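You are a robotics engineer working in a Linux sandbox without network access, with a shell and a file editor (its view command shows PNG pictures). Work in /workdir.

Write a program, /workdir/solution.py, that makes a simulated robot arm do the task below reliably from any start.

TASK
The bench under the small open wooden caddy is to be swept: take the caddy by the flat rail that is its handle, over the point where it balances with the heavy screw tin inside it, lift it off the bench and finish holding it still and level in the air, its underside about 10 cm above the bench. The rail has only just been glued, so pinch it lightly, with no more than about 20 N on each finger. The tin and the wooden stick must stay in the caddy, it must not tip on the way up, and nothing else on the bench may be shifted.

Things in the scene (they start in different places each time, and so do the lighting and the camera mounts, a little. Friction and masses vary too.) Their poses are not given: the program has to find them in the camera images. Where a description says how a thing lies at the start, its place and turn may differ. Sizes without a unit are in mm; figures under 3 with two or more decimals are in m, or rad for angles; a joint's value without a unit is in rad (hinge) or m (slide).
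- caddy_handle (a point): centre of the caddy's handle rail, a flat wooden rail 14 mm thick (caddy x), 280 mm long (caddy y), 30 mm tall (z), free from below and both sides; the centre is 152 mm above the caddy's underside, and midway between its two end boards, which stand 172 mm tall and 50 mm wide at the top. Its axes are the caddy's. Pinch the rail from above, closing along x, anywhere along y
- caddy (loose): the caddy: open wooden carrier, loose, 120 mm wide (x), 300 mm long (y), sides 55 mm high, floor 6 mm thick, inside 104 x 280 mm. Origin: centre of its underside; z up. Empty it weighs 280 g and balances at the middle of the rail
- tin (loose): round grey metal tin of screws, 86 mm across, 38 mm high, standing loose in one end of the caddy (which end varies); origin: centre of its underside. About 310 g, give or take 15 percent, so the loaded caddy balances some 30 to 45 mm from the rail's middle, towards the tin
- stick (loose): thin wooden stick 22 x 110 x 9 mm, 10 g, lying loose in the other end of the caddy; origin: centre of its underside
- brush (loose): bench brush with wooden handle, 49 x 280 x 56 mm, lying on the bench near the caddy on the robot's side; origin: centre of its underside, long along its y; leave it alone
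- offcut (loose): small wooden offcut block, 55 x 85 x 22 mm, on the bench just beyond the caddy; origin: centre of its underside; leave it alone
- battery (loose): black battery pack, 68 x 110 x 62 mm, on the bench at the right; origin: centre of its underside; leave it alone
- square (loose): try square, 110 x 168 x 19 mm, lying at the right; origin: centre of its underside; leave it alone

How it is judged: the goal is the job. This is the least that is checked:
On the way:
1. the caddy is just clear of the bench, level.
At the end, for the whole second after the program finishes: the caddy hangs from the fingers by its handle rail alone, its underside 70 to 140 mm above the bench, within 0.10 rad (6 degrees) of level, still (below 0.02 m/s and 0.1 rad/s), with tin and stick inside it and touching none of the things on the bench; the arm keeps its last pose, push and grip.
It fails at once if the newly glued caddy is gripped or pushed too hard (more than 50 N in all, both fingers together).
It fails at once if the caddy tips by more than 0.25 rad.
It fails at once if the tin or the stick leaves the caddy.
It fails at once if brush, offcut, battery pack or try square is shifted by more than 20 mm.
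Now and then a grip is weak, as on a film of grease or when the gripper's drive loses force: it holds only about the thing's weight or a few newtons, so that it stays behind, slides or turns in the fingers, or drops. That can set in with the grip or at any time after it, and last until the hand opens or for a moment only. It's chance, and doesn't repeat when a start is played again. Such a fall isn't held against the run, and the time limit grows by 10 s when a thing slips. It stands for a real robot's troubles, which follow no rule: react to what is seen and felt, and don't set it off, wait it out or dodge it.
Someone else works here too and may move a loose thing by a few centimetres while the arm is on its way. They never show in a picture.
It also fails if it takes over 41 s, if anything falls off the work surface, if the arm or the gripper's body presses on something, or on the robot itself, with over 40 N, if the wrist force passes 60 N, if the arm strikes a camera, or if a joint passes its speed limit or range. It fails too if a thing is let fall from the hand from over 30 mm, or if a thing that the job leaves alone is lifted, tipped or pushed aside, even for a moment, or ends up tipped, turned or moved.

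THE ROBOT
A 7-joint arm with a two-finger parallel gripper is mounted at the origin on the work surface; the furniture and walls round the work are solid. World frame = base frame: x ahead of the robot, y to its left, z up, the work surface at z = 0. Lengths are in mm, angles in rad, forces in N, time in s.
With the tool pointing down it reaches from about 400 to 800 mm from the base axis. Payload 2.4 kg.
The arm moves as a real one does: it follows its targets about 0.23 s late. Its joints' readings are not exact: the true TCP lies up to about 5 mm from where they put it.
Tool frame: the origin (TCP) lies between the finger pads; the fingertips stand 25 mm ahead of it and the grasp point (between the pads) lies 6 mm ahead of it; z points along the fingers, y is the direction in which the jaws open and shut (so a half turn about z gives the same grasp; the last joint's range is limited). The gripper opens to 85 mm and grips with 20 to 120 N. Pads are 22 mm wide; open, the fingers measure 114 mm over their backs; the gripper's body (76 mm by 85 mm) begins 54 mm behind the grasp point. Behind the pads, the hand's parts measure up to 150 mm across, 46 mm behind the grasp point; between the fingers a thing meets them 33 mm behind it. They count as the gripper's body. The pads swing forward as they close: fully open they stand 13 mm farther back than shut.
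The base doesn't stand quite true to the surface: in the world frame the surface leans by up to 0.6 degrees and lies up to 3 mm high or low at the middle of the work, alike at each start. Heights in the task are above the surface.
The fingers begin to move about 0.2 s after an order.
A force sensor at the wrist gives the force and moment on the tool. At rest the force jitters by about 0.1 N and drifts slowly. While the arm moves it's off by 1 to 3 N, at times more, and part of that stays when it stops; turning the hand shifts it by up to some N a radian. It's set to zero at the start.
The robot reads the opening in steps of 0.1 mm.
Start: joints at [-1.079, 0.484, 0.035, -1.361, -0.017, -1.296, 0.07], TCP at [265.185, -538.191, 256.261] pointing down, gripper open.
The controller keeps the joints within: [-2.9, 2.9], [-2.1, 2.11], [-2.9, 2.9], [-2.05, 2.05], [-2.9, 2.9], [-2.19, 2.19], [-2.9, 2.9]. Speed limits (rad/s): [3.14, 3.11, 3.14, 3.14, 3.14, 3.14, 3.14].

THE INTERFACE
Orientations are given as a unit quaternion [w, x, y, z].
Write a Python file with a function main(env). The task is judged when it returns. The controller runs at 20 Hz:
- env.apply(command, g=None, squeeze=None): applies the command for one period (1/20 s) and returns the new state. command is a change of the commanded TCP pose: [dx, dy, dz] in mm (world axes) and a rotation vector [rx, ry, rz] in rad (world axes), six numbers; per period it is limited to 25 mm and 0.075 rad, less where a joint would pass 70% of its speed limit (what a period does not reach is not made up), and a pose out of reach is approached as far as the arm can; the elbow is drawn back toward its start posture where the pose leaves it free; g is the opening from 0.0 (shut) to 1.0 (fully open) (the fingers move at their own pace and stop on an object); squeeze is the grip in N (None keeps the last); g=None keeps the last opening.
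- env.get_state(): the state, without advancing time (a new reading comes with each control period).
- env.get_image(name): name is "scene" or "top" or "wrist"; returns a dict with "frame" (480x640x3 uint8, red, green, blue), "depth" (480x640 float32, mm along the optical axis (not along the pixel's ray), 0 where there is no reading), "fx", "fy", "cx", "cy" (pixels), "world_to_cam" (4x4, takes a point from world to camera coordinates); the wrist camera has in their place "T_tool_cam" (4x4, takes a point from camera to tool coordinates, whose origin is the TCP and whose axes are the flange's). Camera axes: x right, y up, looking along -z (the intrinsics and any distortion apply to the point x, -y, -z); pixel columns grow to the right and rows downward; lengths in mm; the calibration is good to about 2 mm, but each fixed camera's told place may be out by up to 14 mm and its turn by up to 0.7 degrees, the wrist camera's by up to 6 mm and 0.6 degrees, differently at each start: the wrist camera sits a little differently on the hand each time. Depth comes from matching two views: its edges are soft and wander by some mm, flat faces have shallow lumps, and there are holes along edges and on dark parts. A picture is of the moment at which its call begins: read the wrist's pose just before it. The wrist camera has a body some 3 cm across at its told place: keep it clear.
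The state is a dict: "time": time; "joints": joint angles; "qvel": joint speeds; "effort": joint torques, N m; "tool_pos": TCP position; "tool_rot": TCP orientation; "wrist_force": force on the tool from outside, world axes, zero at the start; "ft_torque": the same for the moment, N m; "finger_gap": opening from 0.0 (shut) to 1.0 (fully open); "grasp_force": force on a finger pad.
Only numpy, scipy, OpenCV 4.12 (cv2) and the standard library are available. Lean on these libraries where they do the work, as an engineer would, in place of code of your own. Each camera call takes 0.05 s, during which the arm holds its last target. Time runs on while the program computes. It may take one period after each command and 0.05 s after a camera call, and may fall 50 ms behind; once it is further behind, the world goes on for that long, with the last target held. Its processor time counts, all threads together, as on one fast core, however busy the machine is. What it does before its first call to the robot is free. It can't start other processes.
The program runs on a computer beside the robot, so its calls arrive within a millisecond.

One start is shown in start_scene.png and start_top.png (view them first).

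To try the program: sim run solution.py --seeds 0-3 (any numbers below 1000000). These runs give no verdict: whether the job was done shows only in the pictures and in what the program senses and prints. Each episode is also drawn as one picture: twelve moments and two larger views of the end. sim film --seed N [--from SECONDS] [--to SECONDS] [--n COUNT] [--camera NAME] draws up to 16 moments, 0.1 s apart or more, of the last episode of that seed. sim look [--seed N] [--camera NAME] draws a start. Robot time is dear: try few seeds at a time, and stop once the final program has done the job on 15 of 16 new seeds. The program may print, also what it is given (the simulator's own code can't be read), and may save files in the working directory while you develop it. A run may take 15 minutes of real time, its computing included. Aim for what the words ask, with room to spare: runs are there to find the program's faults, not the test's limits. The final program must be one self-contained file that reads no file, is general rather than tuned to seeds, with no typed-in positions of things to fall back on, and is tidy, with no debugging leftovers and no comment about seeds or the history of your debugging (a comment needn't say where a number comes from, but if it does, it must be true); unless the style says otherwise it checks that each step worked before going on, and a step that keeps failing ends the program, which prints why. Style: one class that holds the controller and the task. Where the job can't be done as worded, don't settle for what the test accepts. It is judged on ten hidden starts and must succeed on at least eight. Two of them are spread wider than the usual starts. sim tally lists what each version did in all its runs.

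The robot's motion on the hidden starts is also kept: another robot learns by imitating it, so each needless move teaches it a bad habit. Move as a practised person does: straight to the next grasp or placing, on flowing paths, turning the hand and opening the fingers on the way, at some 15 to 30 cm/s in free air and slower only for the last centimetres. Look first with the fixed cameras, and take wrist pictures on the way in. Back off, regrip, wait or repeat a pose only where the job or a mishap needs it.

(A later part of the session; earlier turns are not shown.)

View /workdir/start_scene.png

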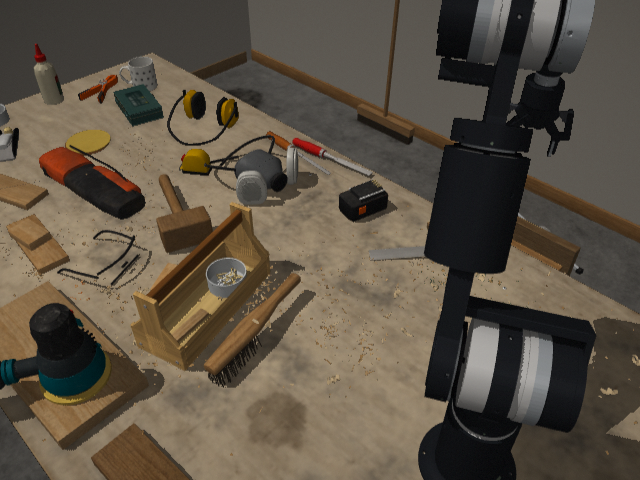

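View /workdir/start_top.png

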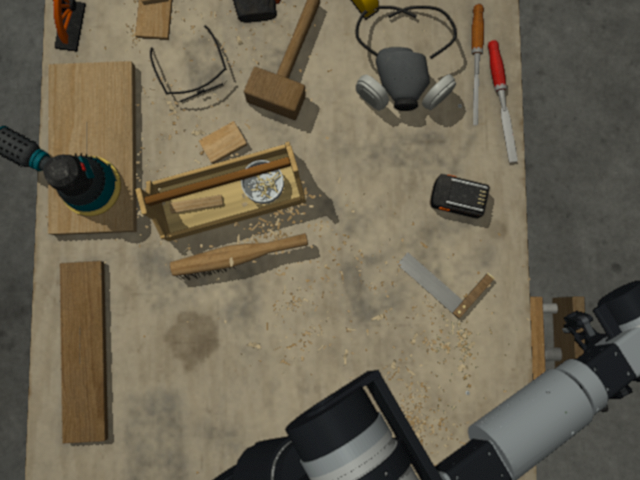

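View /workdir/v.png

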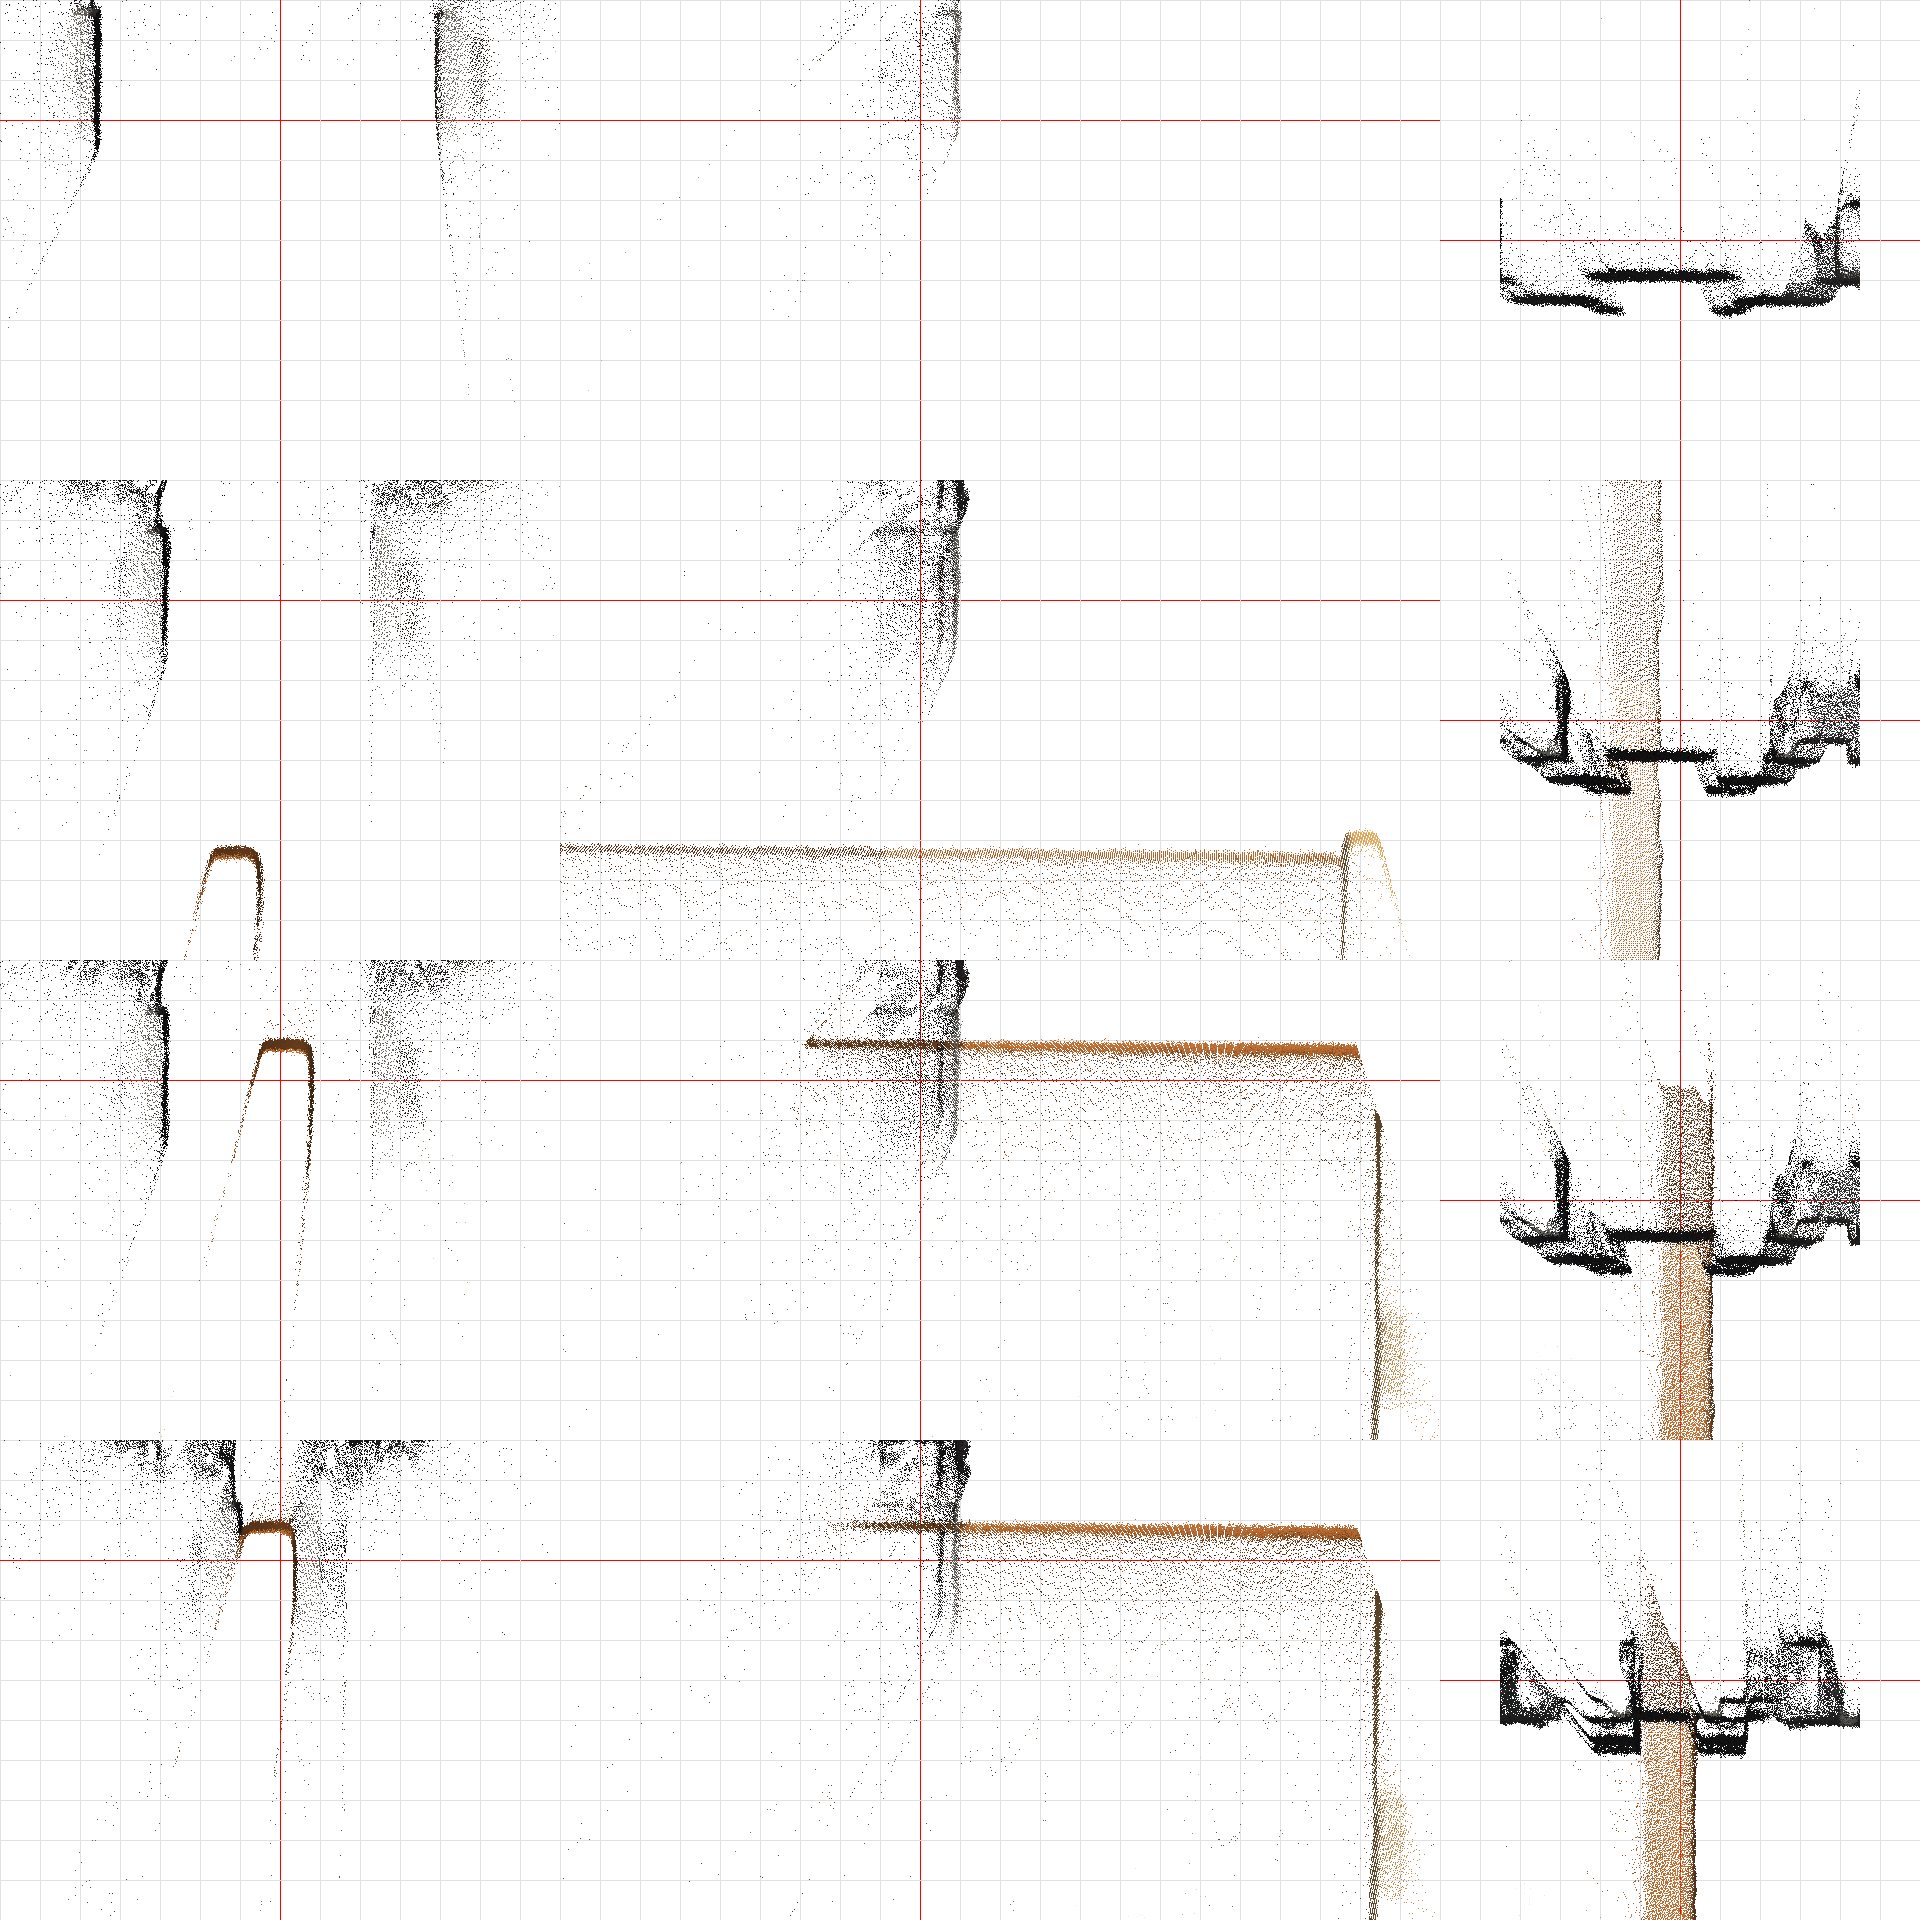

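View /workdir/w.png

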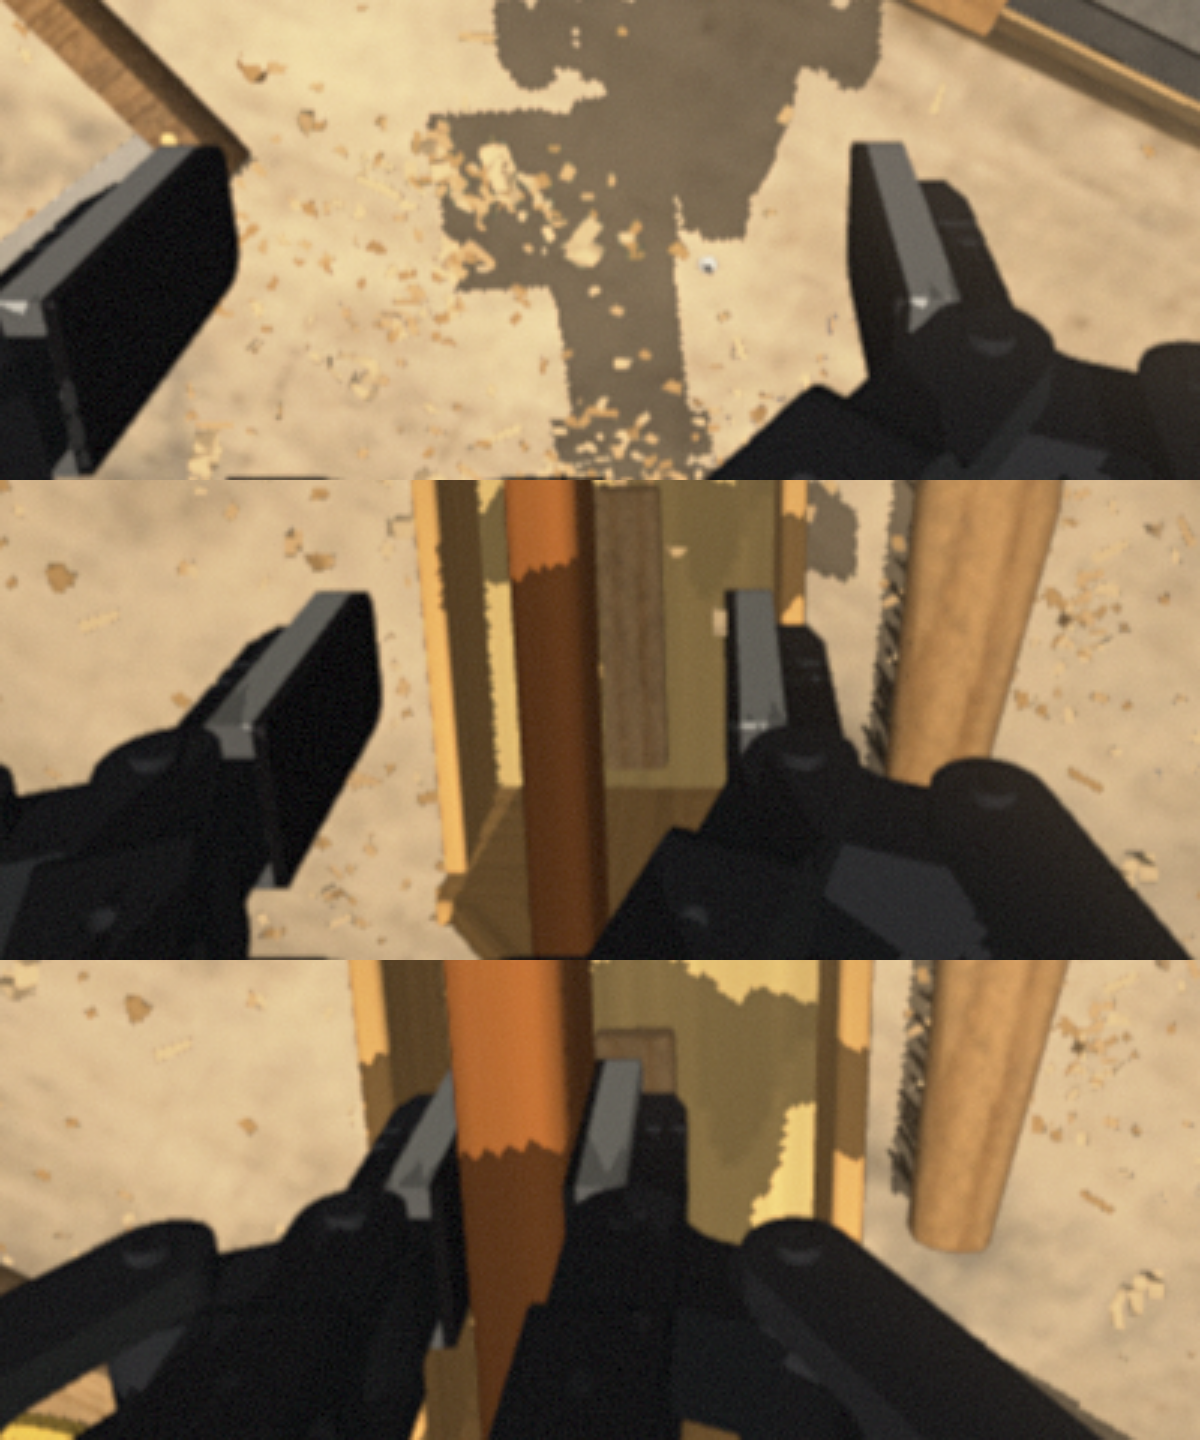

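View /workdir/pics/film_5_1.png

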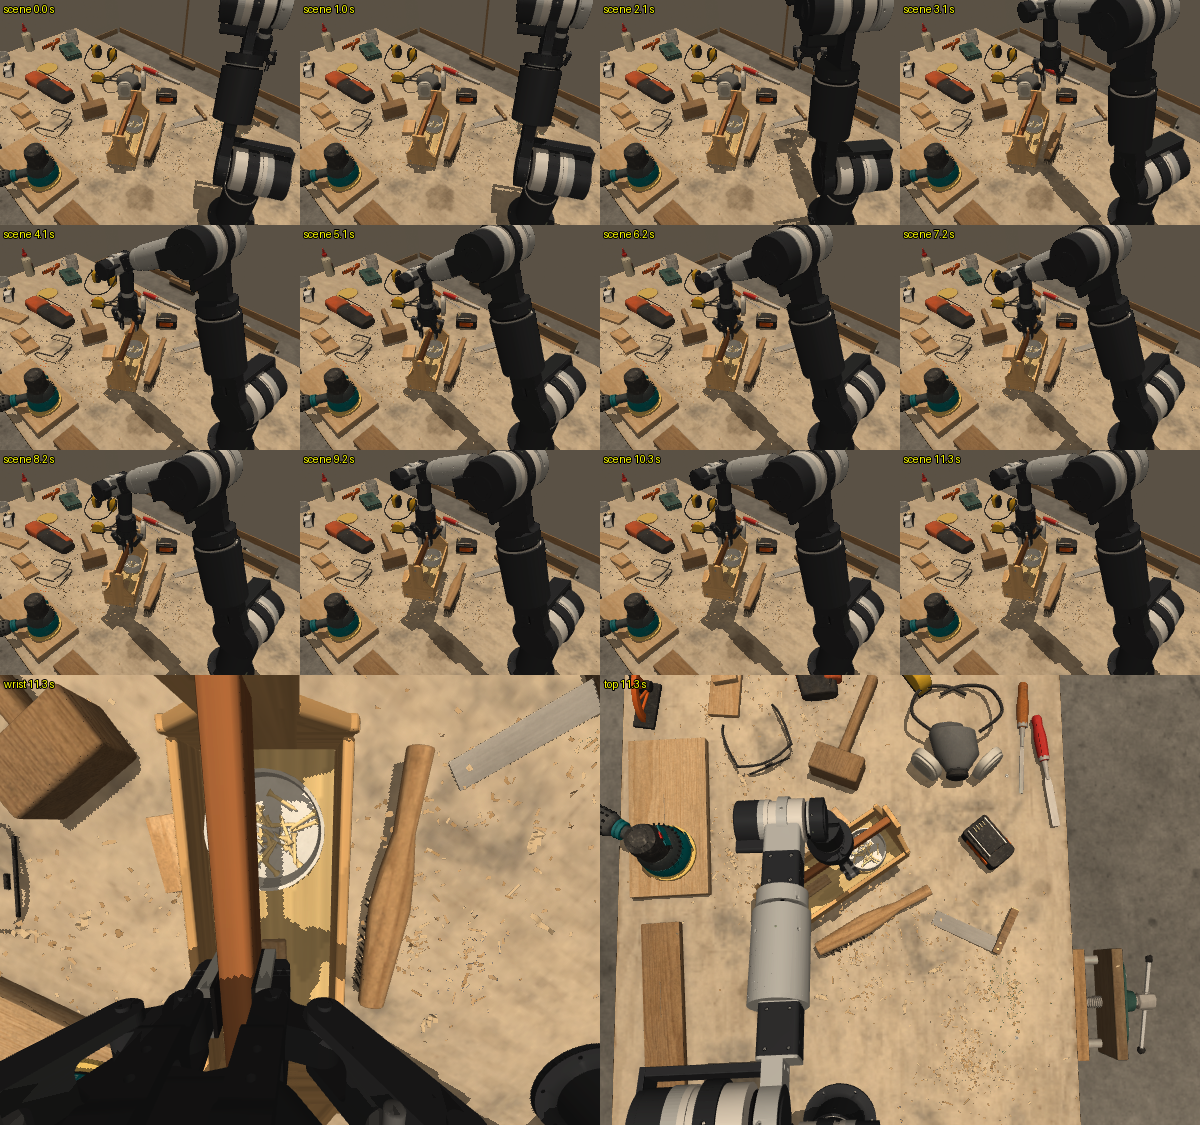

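```bash
cd /workdir; cat > solution.py <<'E'
"""Lift the wooden caddy by its rail, over its balance point, and hold it level.

A fixed camera finds the rail and the tin. The wrist camera, calibrated on the
finger pads, tracks both on the way in and watches the rail during the lift.
A caddy that slips or hangs out of balance is set down and taken again.

Units: mm, rad, N, s. Rail coordinates are (along, across, up), measured from
the middle of the rail's top face.
"""
import cv2
import numpy as np
from scipy.spatial.transform import Rotation
from scipy.stats import siegelslopes

UP = np.array([0.0, 0.0, 1.0])

# Caddy
RAIL_TOP = 167.0          # above the underside
RAIL_LENGTH = 280.0
RAIL_THICKNESS = 14.0
BOARD_THICKNESS = 10.0
TIN_RADIUS = 43.0
TIN_MASS, STICK_MASS, CADDY_MASS = 0.31, 0.01, 0.28
WEIGHT = 9.81 * (TIN_MASS + STICK_MASS + CADDY_MASS)

# Robot
PERIOD = 0.05
MAX_STEP, MAX_TURN = 25.0, 0.075
MAX_WRIST_TWIST = 2.5     # hand yaw relative to the arm's heading
FULL_GAP = 85.0
PAD_HALF_WIDTH = 11.0

# Task
SQUEEZE = 20.0
APPROACH_GAP = 50.0
PINCH_DEPTH = 11.0        # TCP below the rail's top face
HOVER = 55.0              # TCP above the pinch pose, fingertips clear of the caddy
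LIFT = 100.0
CRUISE_SPEED = 240.0
ACCELERATION = 600.0
MAX_MISALIGNMENT = 12.0   # across the rail, for the open fingers to pass it
MAX_SINK = 4.0            # slip of the rail in the fingers
MAX_PITCH = 0.04
MAX_IMBALANCE = 12.0      # from the pinch to the balance point
MIN_PAD_FORCE = 12.0
MAX_ATTEMPTS = 5
LAST_ATTEMPT_TIME = 33.0


class CaddyLifter:
    """Controller and task. A step that fails raises RuntimeError with the reason."""

    def __init__(self, env):
        self.env = env
        self.state = env.get_state()
        self.cmd_pos = self.pos.copy()
        self.cmd_rot = self.rot
        self.cmd_time = self.time
        self.camera_shift = np.zeros(3)   # correction of the wrist camera's place
        self.centre = None                # middle of the rail's top face, at rest
        self.yaw = None                   # heading of the rail, and of tool x
        self.pitch = 0.0                  # slope of the rail as seen at rest
        self.tin = None                   # tin's place along the rail
        self.trim = 0.0                   # felt correction of the balance point
        self.pinch_pos = None             # TCP at the pinch, while holding
        self.sink = 0.0
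        self.force_zero = np.zeros(3)
        self.torque_zero = np.zeros(3)

    # ---------------------------------------------------------------- task

    def run(self):
        try:
            self.survey()
            self.calibrate_wrist_camera()
            for attempt in range(1, MAX_ATTEMPTS + 1):
                try:
                    self.approach()
                    self.pinch()
                    height = self.lift()
                    print(f"Holding the caddy {height:.0f} mm above the bench.")
                    return
                except RuntimeError as mishap:
                    print(f"Attempt {attempt}: {mishap}.")
                self.set_down()
                self.release()
                if self.time > LAST_ATTEMPT_TIME:
                    raise RuntimeError("no time is left for another attempt")
                self.find_again()
            raise RuntimeError(f"{MAX_ATTEMPTS} attempts failed")
        except RuntimeError as reason:
            print(f"Giving up: {reason}.")

    def approach(self):
        """Swoop onto the rail in one curve that follows what the wrist camera sees."""
        start, start_rot = self.cmd_pos.copy(), self.cmd_rot
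        goal, yaw = self.grasp_point(), self.yaw
        rise = max(start[2] - goal[2], 0.3 * np.linalg.norm((goal - start)[:2]))
        knots = np.linspace(0.0, 1.0, 200)
        progress = speed = 0.0
        looked = seen = -np.inf
        deadline = self.time + np.linalg.norm(goal - start) / CRUISE_SPEED + 4.0
        force_before = self.force

        while self.time < deadline:
            near = np.linalg.norm(self.pos - goal) < 330.0
            if near and self.time - looked > 0.22:
                looked = self.time
                if self.track():
                    seen = looked

            dt = self.step_time()
            error = self.grasp_point() - goal
            goal = goal + self.limit(error * min(1.0, 8.0 * dt), 120.0 * dt)
            yaw += np.clip((self.yaw - yaw) * min(1.0, 8.0 * dt), -0.5 * dt, 0.5 * dt)
            aligned = (self.time - seen < 0.6 and np.linalg.norm(error) < 6.0
                       and abs(self.yaw - yaw) < 0.05)

            path = self.swoop(start, goal, rise, knots)
            arc = np.r_[0.0, np.cumsum(np.linalg.norm(np.diff(path, axis=0), axis=1))]
            done = np.interp(progress, knots, arc)
            left = arc[-1] - done
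            allowed = min(CRUISE_SPEED, 25.0 + 2.2 * left)
            if not aligned:
                allowed = min(allowed, 5.0 * max(0.0, left - HOVER))
            speed = min(allowed, speed + ACCELERATION * dt)
            progress = np.interp(done + speed * dt, arc, knots)

            turned = min(1.0, progress / 0.55)
            turn = (self.pointing_down(yaw) * start_rot.inv()).as_rotvec()
            rot = Rotation.from_rotvec(turn * turned ** 2 * (3 - 2 * turned)) * start_rot
            self.command(self.swoop(start, goal, rise, progress), rot, APPROACH_GAP)

            if self.pos[2] > goal[2] + HOVER:
                force_before = self.force
            elif np.linalg.norm(self.force - force_before) > 10.0:
                raise RuntimeError("the hand touched something on the way down")
            if self.pos[2] < goal[2] + 0.75 * HOVER and self.misalignment() > MAX_MISALIGNMENT:
                raise RuntimeError("the rail is not between the fingers")
            if progress >= 1.0 and np.linalg.norm(error) < 1.0:
                return
        raise RuntimeError("could not line the hand up with the rail")

    def pinch(self):
        """Close on the rail, slowly for the last millimetres, and check the grip."""
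        forces, torques, gaps = [], [], []
        order = RAIL_THICKNESS + 12.0
        for _ in range(30):
            order -= 2.0
            self.command(self.cmd_pos, gap=order if order > 8.0 else 0.0)
            gaps.append(self.gap)
            if self.gap > RAIL_THICKNESS + 6.0:
                forces.append(self.force)
                torques.append(self.torque)
            elif len(gaps) > 2 and gaps[-3] - gaps[-1] < 0.3 and order < 0.0:
                break
        if abs(self.gap - RAIL_THICKNESS) > 3.0 or not forces:
            raise RuntimeError(f"the fingers closed to {self.gap:.1f} mm, not on the rail")
        if self.state["grasp_force"] < MIN_PAD_FORCE:
            raise RuntimeError("the pinch is weak")
        self.force_zero = np.mean(forces[-5:], axis=0)
        self.torque_zero = np.mean(torques[-5:], axis=0)
        self.pinch_pos = self.pos.copy()
        self.sink = 0.0

    def lift(self):
        """Ease the caddy off the bench, feel its balance and raise it; return its height."""
        base = self.cmd_pos.copy()
        raised, weak, still = 0.0, 0, 0
        imbalance = []
        looked = self.time
        deadline = self.time + 6.0

        while self.time < deadline:
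            speed = min(30.0 + 5.0 * max(0.0, raised - 18.0), 150.0, 15.0 + 3.5 * (LIFT - raised))
            raised = min(LIFT, raised + speed * self.step_time())
            self.command(base + raised * UP)

            if self.lost_rail():
                raise RuntimeError("the caddy slipped out of the fingers")
            weak = weak + 1 if self.state["grasp_force"] < MIN_PAD_FORCE else 0
            if weak >= 3:
                raise RuntimeError("the grip went weak")

            if self.hand_rise() > 3.0 and len(imbalance) < 7:
                imbalance.append(self.felt_imbalance())
                offset = np.mean(imbalance)
                if len(imbalance) == 7 and abs(offset) > MAX_IMBALANCE:
                    self.check_hang()
                    self.trim += offset
                    raise RuntimeError(f"the pinch is {abs(offset):.0f} mm off the balance point")

            resting = raised == LIFT and np.abs(self.state["qvel"]).max() < 0.015
            still = still + 1 if resting and not weak else 0
            if still >= 4:
                self.check_hang()
                return self.hand_rise() - self.sink
            if self.time - looked > 0.17:
                looked = self.time
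                self.check_hang()
        raise RuntimeError("the caddy did not come to rest")

    def check_hang(self):
        pitch = self.watch_held_rail()
        if pitch is None:
            raise RuntimeError("the rail is no longer seen in the hand")
        if self.sink > MAX_SINK:
            raise RuntimeError(f"the rail slid {self.sink:.0f} mm in the fingers")
        if abs(pitch) > MAX_PITCH:
            raise RuntimeError(f"the caddy turned {abs(pitch):.2f} rad in the fingers")

    def set_down(self):
        """Lower a caddy that is still in the fingers until the bench carries it."""
        if self.pinch_pos is None:
            return
        speed, looked = 0.0, -np.inf
        deadline = self.time + 4.0
        while self.time < deadline and not self.lost_rail():
            if self.time - looked > 0.12:
                looked = self.time
                self.watch_held_rail()
            floor = self.pinch_pos[2] + max(self.sink, 0.0) + 1.0
            pushing = self.force[2] - self.force_zero[2] > 2.0
            if self.pos[2] < floor + 1.0 or (pushing and self.pos[2] < floor + 25.0):
                break
            dt = self.step_time()
            self.cmd_ceiling = min(self.cmd_pos[2], self.pos[2] + 5.0)
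            left = self.cmd_ceiling - floor
            speed = min(speed + ACCELERATION * dt, 150.0, 20.0 + 2.0 * max(left, 0.0))
            self.command(np.r_[self.cmd_pos[:2], max(floor, self.cmd_ceiling - speed * dt)])
        self.pinch_pos = None

    def release(self):
        """Stop at the present height and open the fingers."""
        here = np.r_[self.cmd_pos[:2], self.pos[2] + 1.0]
        for _ in range(30):
            self.command(here, gap=APPROACH_GAP)
            if self.gap > APPROACH_GAP - 12.0:
                return
        raise RuntimeError("the fingers do not open")

    def find_again(self):
        """Find the rail after a mishap, backing off only if it is not under the hand."""
        found = self.track()
        if found and self.misalignment() < 0.75 * MAX_MISALIGNMENT:
            return
        self.rise_to(self.grasp_point()[2] + (HOVER + 10.0 if found else 2.5 * HOVER))
        if not self.track():
            self.survey()

    def grasp_point(self):
        """TCP position over the balance point; the stick lies about opposite the tin."""
        balance = self.tin * (TIN_MASS - STICK_MASS) / (TIN_MASS + STICK_MASS + CADDY_MASS)
        return self.centre + self.axes(self.yaw) @ [balance + self.trim, 0.0, -PINCH_DEPTH]

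    def misalignment(self):
        return abs((self.pos - self.centre) @ self.axes(self.yaw)[:, 1])

    def hand_rise(self):
        return self.pos[2] - self.pinch_pos[2]

    def lost_rail(self):
        return self.gap < RAIL_THICKNESS - 4.0

    def felt_imbalance(self):
        """How far along the rail the load hangs from the pinch, from the wrist moment."""
        return 1000.0 * (self.torque - self.torque_zero) @ self.axes(self.yaw)[:, 1] / WEIGHT

    # ---------------------------------------------------------- perception

    def survey(self):
        """Find the rail and the tin with a fixed camera."""
        for name in ("top", "scene"):
            image = self.env.get_image(name)
            points, warmth = self.point_cloud(image, np.linalg.inv(image["world_to_cam"]), 1)
            work = (np.abs(points[:, 0] - 600.0) < 400.0) & (np.abs(points[:, 1]) < 500.0)
            points, warmth = points[work], warmth[work]
            points[:, 2] -= np.median(points[np.abs(points[:, 2]) < 30.0, 2][::10])
            rail = self.search_rail(points)
            if rail is None:
                continue
            centre, yaw = rail
            tin = self.find_tin((points - centre) @ self.axes(yaw), warmth)
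            if tin is not None:
                self.centre, self.yaw, self.tin = centre, yaw, tin
                return
        raise RuntimeError("the fixed cameras show no caddy with a tin in it")

    def search_rail(self, points):
        """Match a thin bar against everything at rail height; return centre and yaw."""
        cell, size = 5.0, 280
        middle = np.array([600.0, 0.0])
        high = points[np.abs(points[:, 2] - RAIL_TOP + 8.0) < 24.0, :2]
        length = int(RAIL_LENGTH / cell) + 1
        best_score, best = 0.5, None
        for yaw in np.arange(0.0, np.pi, 0.06):
            axes = self.axes(yaw)[:2, :2]
            cells = np.rint((high - middle) @ axes / cell + size / 2).astype(int)
            grid = np.zeros((size, size), np.float32)
            grid[cells[:, 1], cells[:, 0]] = 1.0
            bar = cv2.blur(cv2.dilate(grid, np.ones((3, 1), np.uint8)), (length, 1))
            score = bar - cv2.blur(grid, (length, 15))
            _, peak, _, place = cv2.minMaxLoc(score)
            if peak > best_score:
                best_score, best = peak, (middle + axes @ (np.array(place) - size / 2) * cell, yaw)
        if best is None:
            return None

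        centre, yaw = best
        local = (high - centre) @ self.axes(yaw)[:2, :2]
        bar = high[(np.abs(local[:, 0]) < 120.0) & (np.abs(local[:, 1]) < 20.0)]
        line = cv2.fitLine(bar.astype(np.float32), cv2.DIST_HUBER, 0, 0.01, 0.001).ravel()
        direction, centre = line[:2].astype(float), line[2:].astype(float)
        along = (high[(np.abs(local[:, 0]) < 175.0) & (np.abs(local[:, 1]) < 25.0)] - centre) @ direction
        centre = centre + direction * np.mean(np.percentile(along, [1, 99]))
        return np.r_[centre, RAIL_TOP], self.hand_yaw(np.arctan2(direction[1], direction[0]), centre)

    def hand_yaw(self, yaw, place):
        """Of the two ways to face the rail, the nearer one that the wrist can reach."""
        tool_x = self.cmd_rot.apply([1.0, 0.0, 0.0])
        now = np.arctan2(tool_x[1], tool_x[0])
        heading = np.arctan2(place[1], place[0])
        options = [y for y in yaw + np.pi * np.arange(-2, 3) if abs(y - heading) < MAX_WRIST_TWIST]
        return min(options, key=lambda y: abs(y - now))

    def calibrate_wrist_camera(self):
        """Correct the wrist camera's told place by where it sees the open finger pads."""
        image = self.env.get_image("wrist")
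        points, _ = self.point_cloud(image, image["T_tool_cam"], 1)
        pads = points[(np.abs(points[:, 0]) < 20.0) & (np.abs(points[:, 2] + 10.0) < 9.0)]
        faces, edges = [], []
        for side in (-1.0, 1.0):
            pad = pads[np.abs(side * pads[:, 1] - self.gap / 2.0) < 12.0]
            if len(pad) < 100:
                raise RuntimeError("the wrist camera does not see the finger pads")
            edges.append(np.percentile(pad[:, 0], 90))
            faces.append(side * np.percentile(side * pad[:, 1], 12))
        if abs(faces[1] - faces[0] - self.gap) > 4.0:
            raise RuntimeError("the finger pads are not seen at their true spacing")
        self.camera_shift = np.array([PAD_HALF_WIDTH - np.mean(edges), -np.mean(faces), 0.0])

    def wrist_cloud(self):
        """World points and colour warmth of all but the hand, and the camera's place."""
        self.state = self.env.get_state()
        tool = np.eye(4)
        tool[:3, :3] = self.rot.as_matrix()
        tool[:3, 3] = self.pos + self.rot.apply(self.camera_shift)
        image = self.env.get_image("wrist")
        camera = tool @ image["T_tool_cam"]
        points, warmth = self.point_cloud(image, camera, 2)
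        hand = (points[:, 2] > self.pos[2] - 45.0) & (warmth < 0.15)
        return points[~hand], warmth[~hand], camera[:3, 3]

    def track(self):
        """Update the standing caddy's pose from a wrist picture; False if it is not seen."""
        points, warmth, camera = self.wrist_cloud()
        rail = self.fit_rail(points, self.centre, self.yaw)
        if rail is None:
            return False
        self.centre, self.yaw, self.pitch = rail
        axes = self.axes(self.yaw)
        local = (points - self.centre) @ axes
        shift = self.find_middle(local, (camera - self.centre) @ axes[:, 0])
        if shift is not None:
            self.centre = self.centre + axes @ [shift, 0.0, shift * self.pitch]
            tin = self.find_tin(local - [shift, 0.0, 0.0], warmth)
            if tin is not None:
                self.tin = tin
        return True

    def watch_held_rail(self):
        """Update how far the rail has sunk in the fingers; return its tilt, or None."""
        points, _, _ = self.wrist_cloud()
        carried = self.centre + self.pos - self.pinch_pos
        rail = self.fit_rail(points, carried - self.sink * UP, self.yaw)
        if rail is None:
            return None
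        centre, yaw, pitch = rail
        along = (self.pos - centre) @ self.axes(yaw)[:, 0]
        self.sink = carried[2] - centre[2] + (self.pitch - pitch) * along
        return pitch - self.pitch

    def fit_rail(self, points, centre, yaw):
        """Fit the rail's top face near an expected pose; return centre, yaw and pitch."""
        axes = self.axes(yaw)
        local = (points[np.abs(points[:, 2] - centre[2] + 8.0) < 35.0] - centre) @ axes
        local = local[np.abs(local[:, 1]) < 85.0]
        slices = []
        for along in np.arange(-125.0, 126.0, 10.0):
            part = local[np.abs(local[:, 0] - along) < 5.0]
            if len(part) < 20:
                continue
            face = part[np.abs(part[:, 2] - np.percentile(part[:, 2], 88)) < 2.5]
            if len(face) < 12:
                continue
            low, high = np.percentile(face[:, 1], [4, 96])
            if abs(high - low - RAIL_THICKNESS + 2.0) < 4.0:
                slices.append((along, (low + high) / 2.0, np.median(face[:, 2])))
        if len(slices) < 5:
            return None
        along, across, height = np.array(slices).T
        turn, offset = siegelslopes(across, along)
        pitch, level = siegelslopes(height, along)
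        misfit = np.hypot(across - offset - turn * along, height - level - pitch * along)
        if np.count_nonzero(misfit < 1.5) < max(5, 0.6 * len(slices)):
            return None
        return centre + axes @ [0.0, offset, level], yaw + np.arctan(turn), pitch

    @staticmethod
    def find_middle(local, camera_along):
        """The rail's middle, from the end boards that stand out on both sides of it."""
        along, across, height = local.T
        board = ((np.abs(np.abs(across) - 17.0) < 7.0) & (np.abs(np.abs(along) - 145.0) < 70.0)
                 & (height > -90.0) & (height < 12.0))
        along, height = along[board], height[board]
        outer_face = (camera_along - along) * along > 0.0
        into_board = np.where(height > 2.0, 0.5, outer_face) * BOARD_THICKNESS
        votes = along - np.sign(along) * (RAIL_LENGTH / 2.0 + into_board)
        counts, edges = np.histogram(votes, np.arange(-72.0, 73.0, 4.0))
        peak = np.argmax(counts)
        if counts[peak] < 25 + 4 * np.median(counts):
            return None
        return np.median(votes[np.abs(votes - edges[peak] - 2.0) < 7.0])

    @staticmethod
    def find_tin(local, warmth):
        """The tin's place along the rail: a grey ring with wood around it."""
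        cell, half = 3.0, np.array([150.0, 60.0])
        inside = ((np.abs(local[:, :2]) < half - 1.0).all(axis=1)
                  & (np.abs(local[:, 2] + RAIL_TOP - 25.0) < 35.0))
        if np.count_nonzero(inside) < 300:
            return None
        cells, warmth = ((local[inside, :2] + half) / cell).astype(int), warmth[inside]
        grey = warmth < 0.45 * np.percentile(warmth, 65)
        grid = np.zeros((2 * half / cell).astype(int), np.float32)
        grid[tuple(cells[~grey].T)] = -1.0
        grid[tuple(cells[grey].T)] = 1.0

        radius = cell * np.hypot(*np.mgrid[-18:19, -18:19])
        ring = (radius > TIN_RADIUS - 12.0) & (radius <= TIN_RADIUS + 1.0)
        around = (radius > TIN_RADIUS + 1.0) & (radius < TIN_RADIUS + 11.0)
        match = [cv2.filter2D(grid, -1, (k / k.sum()).astype(np.float32), borderType=cv2.BORDER_CONSTANT)
                 for k in (ring, around)]
        best = np.unravel_index(np.argmax(match[0] - match[1]), grid.shape)
        if match[0][best] < 0.15 or match[1][best] > -0.15:
            return None
        return (best[0] + 0.5) * cell - half[0]

    @staticmethod
    def point_cloud(image, camera, stride):
        """Points in the frame that `camera` maps to, and their warmth (0 is grey)."""
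        depth = image["depth"][::stride, ::stride]
        rows, cols = np.nonzero(depth > 0)
        z = depth[rows, cols]
        points = np.column_stack([(cols * stride - image["cx"]) / image["fx"] * z,
                                  (image["cy"] - rows * stride) / image["fy"] * z, -z])
        red, blue = (image["frame"][::stride, ::stride, c][rows, cols].astype(np.float32) for c in (0, 2))
        return points @ camera[:3, :3].T + camera[:3, 3], (red - blue) / (red + blue + 20.0)

    # -------------------------------------------------------------- motion

    def command(self, pos, rot=None, gap=None):
        """Move the commanded pose towards a target for one period."""
        step = self.limit(pos - self.cmd_pos, MAX_STEP)
        turn = np.zeros(3) if rot is None else self.limit((rot * self.cmd_rot.inv()).as_rotvec(), MAX_TURN)
        self.state = self.env.apply(np.r_[step, turn], None if gap is None else gap / FULL_GAP, SQUEEZE)
        self.cmd_pos = self.cmd_pos + step
        self.cmd_rot = Rotation.from_rotvec(turn) * self.cmd_rot
        self.cmd_time = self.time

    def step_time(self):
        """Time that the next command should cover, making up for a picture's pause."""
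        self.state = self.env.get_state()
        return min(2.0 * PERIOD, PERIOD + self.time - self.cmd_time)

    def rise_to(self, height):
        speed = 0.0
        for _ in range(60):
            if self.pos[2] > height - 3.0:
                return
            left = max(0.0, height - self.cmd_pos[2])
            speed = min(speed + ACCELERATION * PERIOD, CRUISE_SPEED, 30.0 + 5.0 * left)
            self.command(self.cmd_pos + min(left, speed * PERIOD) * UP)
        raise RuntimeError("the arm does not rise")

    @staticmethod
    def swoop(start, goal, rise, u):
        """Points of a Bezier curve that arches from start and drops straight onto goal."""
        arch = np.r_[(start + goal)[:2] / 2.0, goal[2] + rise]
        controls = np.array([start, arch, goal + rise * UP, goal + 0.5 * rise * UP, goal])
        k = np.arange(5)
        u = np.asarray(u)[..., None]
        return ([1, 4, 6, 4, 1] * u ** k * (1.0 - u) ** (4 - k)) @ controls

    @staticmethod
    def limit(vector, size):
        return vector * min(1.0, size / max(np.linalg.norm(vector), 1e-9))

    @staticmethod
    def axes(yaw):
        """Columns: along the rail, across it, up."""
        c, s = np.cos(yaw), np.sin(yaw)
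        return np.array([[c, -s, 0.0], [s, c, 0.0], [0.0, 0.0, 1.0]])

    @staticmethod
    def pointing_down(yaw):
        return Rotation.from_euler("xz", [np.pi, yaw])

    # ------------------------------------------------------------ readings

    @property
    def time(self):
        return self.state["time"]

    @property
    def pos(self):
        return np.asarray(self.state["tool_pos"])

    @property
    def rot(self):
        return Rotation.from_quat(np.roll(self.state["tool_rot"], -1))

    @property
    def gap(self):
        return self.state["finger_gap"] * FULL_GAP

    @property
    def force(self):
        return np.asarray(self.state["wrist_force"])

    @property
    def torque(self):
        return np.asarray(self.state["ft_torque"])


def main(env):
    CaddyLifter(env).run()
E
sed -i 's/self\.cmd_ceiling/height/g' solution.py
cat > off.py <<'E'
import pickle,glob,time,numpy as np
from solution import *
np.set_printoptions(precision=2,suppress=True,linewidth=200)
class E:
    def __init__(s,d):s.d=d
    def get_state(s):return s.d['state']
    def get_image(s,n):return s.d[n]
for f in sorted(glob.glob('data/s*')):
    d=pickle.load(open(f,'rb'));c=CaddyLifter(E(d))
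    t=time.process_time();c.survey();t1=time.process_time();c.calibrate_wrist_camera();t2=time.process_time()
    print(c.centre,round(c.yaw,3),c.tin,c.camera_shift,round(t1-t,3),round(t2-t1,3))
    d['top']=d['scene']
    try:c.survey();print('   scene',c.centre,round(c.yaw,3),c.tin)
    except RuntimeError as e:print(e)
d=pickle.load(open(sorted(glob.glob('data/p*'))[0],'rb'))
e=E(dict(state=d['ims'][0][0],top=d['top'],wrist=d['ims'][0][1]));c=CaddyLifter(e);c.survey();c.calibrate_wrist_camera()
print(c.centre,c.yaw,c.tin,c.camera_shift)
for s,im in d['ims'][1:-1]:
    e.d.update(state=s,wrist=im);t=time.process_time();ok=c.track();t=time.process_time()-t
    p,w,cam=c.wrist_cloud();ax=c.axes(c.yaw);l=(p-c.centre)@ax
    print(s['tool_pos'],ok,c.centre,round(c.yaw,3),round(c.pitch,3),c.tin,c.find_middle(l,(cam-c.centre)@ax[:,0]),c.find_tin(l,w),c.grasp_point(),round(t,3))
c.pinch_pos=c.pos.copy();s,im=d['ims'][-1];e.d.update(state=s,wrist=im);print(c.watch_held_rail(),c.sink)
c.state=d['log'][-1][0];print(c.felt_imbalance(),(c.grasp_point()-c.pos)@ax)
E
OMP_NUM_THREADS=1 python3 off.py
```

```text
[521.53  40.56 167.  ] -1.493 85.5 [-0.7 -1.2  0. ] 0.088 0.028
the fixed cameras show no caddy with a tin in it
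[520.76   8.63 167.  ] -0.986 76.5 [1.85 3.16 0.  ] 0.067 0.029
   scene [536.72  -9.44 167.  ] -1.0 73.5
[564.71  51.91 167.  ] -1.912 70.5 [ 4.26 -1.39  0.  ] 0.066 0.027
   scene [546.68  58.1  167.  ] -1.917 70.5
[578.53  61.54 167.  ] -1.78 70.5 [ 3.22 -2.87  0.  ] 0.064 0.025
   scene [552.53  57.11 167.  ] -1.791 70.5
[520.76   8.63 167.  ] -0.986409981425526 76.5 [1.88 3.11 0.  ]
[ 415.31 -261.56  314.07] True [523.14  -5.68 167.61] -0.978 -0.009 76.5 0.03670601436331822 None [544.52 -37.4  156.61] 0.015
[ 451.2  -192.72  315.49] True [523.1   -5.77 167.08] -0.988 -0.012 79.5 -2.842170943040401e-14 79.5 [544.98 -38.95 156.08] 0.014
[ 480.88 -134.27  305.98] True [523.16  -6.26 166.44] -0.986 -0.008 79.5 0.09072102272182292 79.5 [545.09 -39.41 155.44] 0.017
[506.41 -88.81 287.05] True [524.43  -7.07 166.64] -0.991 -0.013 76.5 -0.36908054882025 76.5 [545.39 -39.06 155.64] 0.015
[525.21 -56.12 260.06] True [523.83  -6.22 166.41] -0.99 -0.011 76.5 -0.009470500407516624 76.5 [544.81 -38.2  155.41] 0.014
[534.99 -37.45 229.23] True [524.19  -5.95 166.36] -0.991 -0.012 79.5 0.026130226149462032 79.5 [545.98 -39.19 155.36] 0.015
[539.88 -28.18 200.41] True [524.63  -6.25 166.28] -0.991 -0.012 79.5 0.0022936218745428505 79.5 [546.41 -39.5  155.28] 0.015
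[541.74 -24.9  177.92] True [524.89  -6.28 166.25] -0.992 -0.012 79.5 0.004608147757735992 79.5 [546.64 -39.55 155.25] 0.016
[542.14 -23.83 164.11] True [524.97  -6.34 166.16] -0.992 -0.012 79.5 0.0004436729676626783 79.5 [546.69 -39.63 155.16] 0.015
[542.11 -23.57 158.45] True [525.02  -6.23 166.11] -0.993 -0.012 79.5 0.008000521997900023 79.5 [546.73 -39.53 155.11] 0.014
[541.69 -23.55 157.13] True [524.85  -6.27 166.15] -0.992 -0.012 79.5 0.0020571977017596055 79.5 [546.61 -39.54 155.15] 0.015
[542.11 -23.87 157.45] True [528.71  -4.13 165.97] -0.991 -0.01 79.5 2.842170943040401e-14 79.5 [550.48 -37.39 154.97] 0.016
-0.0018679369763990126 0.01955130607889568
23.909248754163357 [  16.17   -0.61 -103.05]
```

```bash
cd /workdir; cat > off2.py <<'E'
exec(open('off.py').read().split('for f in')[0])
for f in sorted(glob.glob('data/s*')):
  d=pickle.load(open(f,'rb'));c=CaddyLifter(E(d))
  for n in ('top','scene'):
    im=d[n];p,w=c.point_cloud(im,np.linalg.inv(im['world_to_cam']),1)
    k=(np.abs(p[:, 0] - 600.0) < 400.0) & (np.abs(p[:, 1]) < 500.0);p,w=p[k],w[k];p[:,2]-=np.median(p[abs(p[:,2])<30,2])
    r=c.search_rail(p);print(n,r)
    l=(p-r[0])@c.axes(r[1]);m=(abs(l[:,0])<150)&(abs(l[:,1])<60)&(abs(l[:,2]+142)<35)
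    g=np.zeros((41,101,3),'u1');th=.45*np.percentile(w[m],65);q=((l[m,:2]+[150,60])/3).astype(int)
    g[q[:,1],q[:,0]]=(0,90,160);q=q[w[m]<th];g[q[:,1],q[:,0]]=255
    globals().setdefault('o',[]).append(cv2.resize(g,None,fx=4,fy=4,interpolation=0))
cv2.imwrite('v.png',np.vstack([np.hstack(o[i:i+2]) for i in range(0,8,2)]))
E
python3 off2.py
cat > wrap.txt <<'E'

import pickle as _pk, time as _t
class _Log:
    def __init__(s,env): s.e=env; s.log=[]; s.ims=[]; s.c=None
    def get_state(s): return s.e.get_state()
    def get_image(s,n):
        st=s.e.get_state(); im=s.e.get_image(n); s.ims.append((n,st,im)); return im
    def apply(s,c,g=None,q=None):
        c,g=_fault(s,c,g)
        st=s.e.apply(c,g,q); s.log.append((st,np.array(c),g)); return st
def _fault(s,c,g): return c,g
def main(env):
    np.set_printoptions(precision=1,suppress=True,linewidth=200)
    L=_Log(env); c=CaddyLifter(L); L.c=c; ev=[]
    def hook(name):
        f=getattr(c,name)
        def w(*a):
            r=f(*a)
            ev.append((name,c.time,r,None if c.centre is None else c.centre.copy(),c.yaw,c.tin,c.sink,c.pos.copy())); return r
        setattr(c,name,w)
    for n in 'survey track watch_held_rail approach pinch lift set_down release felt_imbalance'.split(): hook(n)
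    c.run()
    e=lambda n:[x for x in ev if x[0]==n]
    print('survey',e('survey')[0][3],round(e('survey')[0][4],2),e('survey')[0][5],'| final',c.centre,round(c.yaw,2),c.tin,'shift',c.camera_shift)
    print('track',''.join('+' if x[2] else '-' for x in e('track')),[float(x[5]) for x in e('track')])
    print('times',[(x[0],round(x[1],2)) for x in ev if x[0] in('approach','pinch','lift','set_down','release')])
    print('imb',np.array([x[2] for x in e('felt_imbalance')]),'sink',np.array([x[6] for x in e('watch_held_rail')]),'pitch mrad',np.array([np.nan if x[2] is None else x[2]*1e3 for x in e('watch_held_rail')]))
    S=[l[0] for l in L.log]
    print('max pad',round(max(s['grasp_force'] for s in S),1),'end pad',round(S[-1]['grasp_force'],1),'max up',round(max(s['wrist_force'][2] for s in S),1),'end F',S[-1]['wrist_force']-c.force_zero,'end imb',round(np.mean([1e3*(s['ft_torque']-c.torque_zero)@c.axes(c.yaw)[:,1]/WEIGHT for s in S[-4:]]),1),'q7',round(S[-1]['joints'][6],2))
    _pk.dump(dict(log=L.log,ims=L.ims,ev=ev),open(f'data/r{_t.time_ns()}.pkl','wb'))
E
cat solution.py wrap.txt > dev.py; sim run dev.py --seeds 0-2
```

View /workdir/v.png

```text
top (array([521.53,  40.56, 167.  ]), np.float64(-1.4929017988299422))
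scene (array([516.43,  51.12, 167.  ]), np.float64(-1.439019680757426))
top (array([520.66,   8.78, 167.  ]), np.float64(-0.986409981425526))
scene (array([536.71,  -9.43, 167.  ]), np.float64(-0.9995196537846924))
top (array([564.71,  51.91, 167.  ]), np.float64(-1.912364614651093))
scene (array([546.66,  58.1 , 167.  ]), np.float64(-1.9164964287830522))
top (array([578.53,  61.54, 167.  ]), np.float64(-1.7797412062896192))
scene (array([552.57,  57.09, 167.  ]), np.float64(-1.7918756375380656))
seed 0: ran (8.95 s, 0.05 s of it while the program computed)
  peaks (forces smoothed over 0.04 s; joint_speed as a share of its limit): {'wrist_N': 6.8, 'joint_speed': 0.3}
  printed:
    Holding the caddy 100 mm above the bench.
    survey [578.5  61.5 167. ] -1.78 70.5 | final [563.8  58.1 166.2] -1.78 67.5 shift [ 3.2 -2.8  0. ]
    track --++++++ [70.5, 70.5, 64.5, 67.5, 67.5, 67.5, 67.5, 67.5]
    times [('approach', 3.95), ('pinch', 4.65), ('lift', 7.6)]
    imb [-0.3 -4.8  0.2 -5.3  0.1 -0.3  1.7] sink [-0.1 -0.1 -0.1 -0.  -0.1 -0.1 -0.1 -0.1 -0.  -0.1 -0.1 -0.1 -0.1 -0.1 -0.1] pitch mrad [-1.2 -1.2 -1.7 -1.9 -1.4 -1.4 -2.5 -2.7 -1.3 -2.  -1.9 -1.7 -2.5 -3.6 -2.2]
    max pad 20.6 end pad 19.6 max up 2.9 end F [-0.1  0.  -6.1] end imb 0.8 q7 1.9
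seed 1: ran (9.4 s)
  peaks (forces smoothed over 0.04 s; joint_speed as a share of its limit): {'wrist_N': 7.11, 'joint_speed': 0.14}
  printed:
    Holding the caddy 100 mm above the bench.
    survey [520.8   8.6 167. ] -0.99 76.5 | final [525.   -6.3 166.3] -0.99 76.5 shift [1.9 3.1 0. ]
    track ++++++++ [76.5, 79.5, 79.5, 79.5, 76.5, 76.5, 79.5, 76.5]
    times [('approach', 3.6), ('pinch', 4.3), ('lift', 8.05)]
    imb [ 5.2  6.9  1.1  4.5 10.   1.3  4.4] sink [ 0.1 -0.   0.   0.   0.   0.  -0.1  0.1  0.2  0.2  0.1  0.   0.1 -0.1 -0.   0.1 -0.1  0.1  0.1] pitch mrad [ 0.3 -3.3 -1.3 -0.7 -0.3 -0.8 -0.7  0.   1.5  0.8  1.6  0.1  1.4 -2.6 -1.1 -0.4 -2.4  1.7  0.6]
    max pad 20.5 end pad 19.6 max up 1.4 end F [-0.   0.  -6.1] end imb 7.5 q7 1.0
seed 2: stopped at 10.55 s: the program stopped with an error, or used up its computing time (10.55 s)
  peaks (forces smoothed over 0.04 s; joint_speed as a share of its limit): {'wrist_N': 6.45, 'joint_speed': 0.33}
  printed:
    Traceback (most recent call last):
      File "/workdir/dev.py", line 567, in main
        _pk.dump(dict(log=L.log,ims=L.ims,ev=ev),open(f'data/r{_t.time_ns()}.pkl','wb'))
        ~~~~~~~~^^^^^^^^^^^^^^^^^^^^^^^^^^^^^^^^^^^^^^^^^^^^^^^^^^^^^^^^^^^^^^^^^^^^^^^^
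    OSError: [Errno 27] File too large
    Attempt 1: the grip went weak.
    Attempt 2: the rail slid 10 mm in the fingers.
    Holding the caddy 99 mm above the bench.
    survey [564.7  51.9 167. ] -1.91 70.5 | final [548.9  45.9 163.3] -1.93 70.5 shift [ 4.2 -1.5  0. ]
    track ---++++++++++ [70.5, 70.5, 70.5, 67.5, 70.5, 70.5, 70.5, 70.5, 70.5, 70.5, 70.5, 70.5, 70.5]
    times [('approach', 3.8), ('pinch', 4.5), ('set_down', 4.8), ('release', 5.25), ('approach', 5.4), ('pinch', 6.1), ('set_down', 6.75), ('release', 7.2), ('approach', 7.6), ('pinch', 8.3), ('lift', 10.5)]
    imb [-5.   0.5 -1.2 -0.  -1.8 -1.9 -4.3 -2.6 -1.3  0.8 -2. ] sink [ 0.3  1.7 -0.5  3.4 10.4 12.  -0.1 -0.  -0.  -0.1 -0.2 -0.1 -0.  -0.1 -0.1 -0.1 -0.1] pitch mrad [-1.  -3.5  1.1  0.3  0.9 -1.6  0.   2.7  2.4  0.6 -1.2  1.7  0.1 -0.2 -0.3 -0.6  1.1]
    max pad 20.7 end pad 19.6 max up 6.3 end F [ 0.1  0.  -5.5] end imb -1.9 q7 2.01
seed 0 drawn, picture: /workdir/pics/film_8_0.png
seed 1 drawn, picture: /workdir/pics/film_8_1.png
seed 2 drawn, picture: /workdir/pics/film_8_2.png
3 run
```

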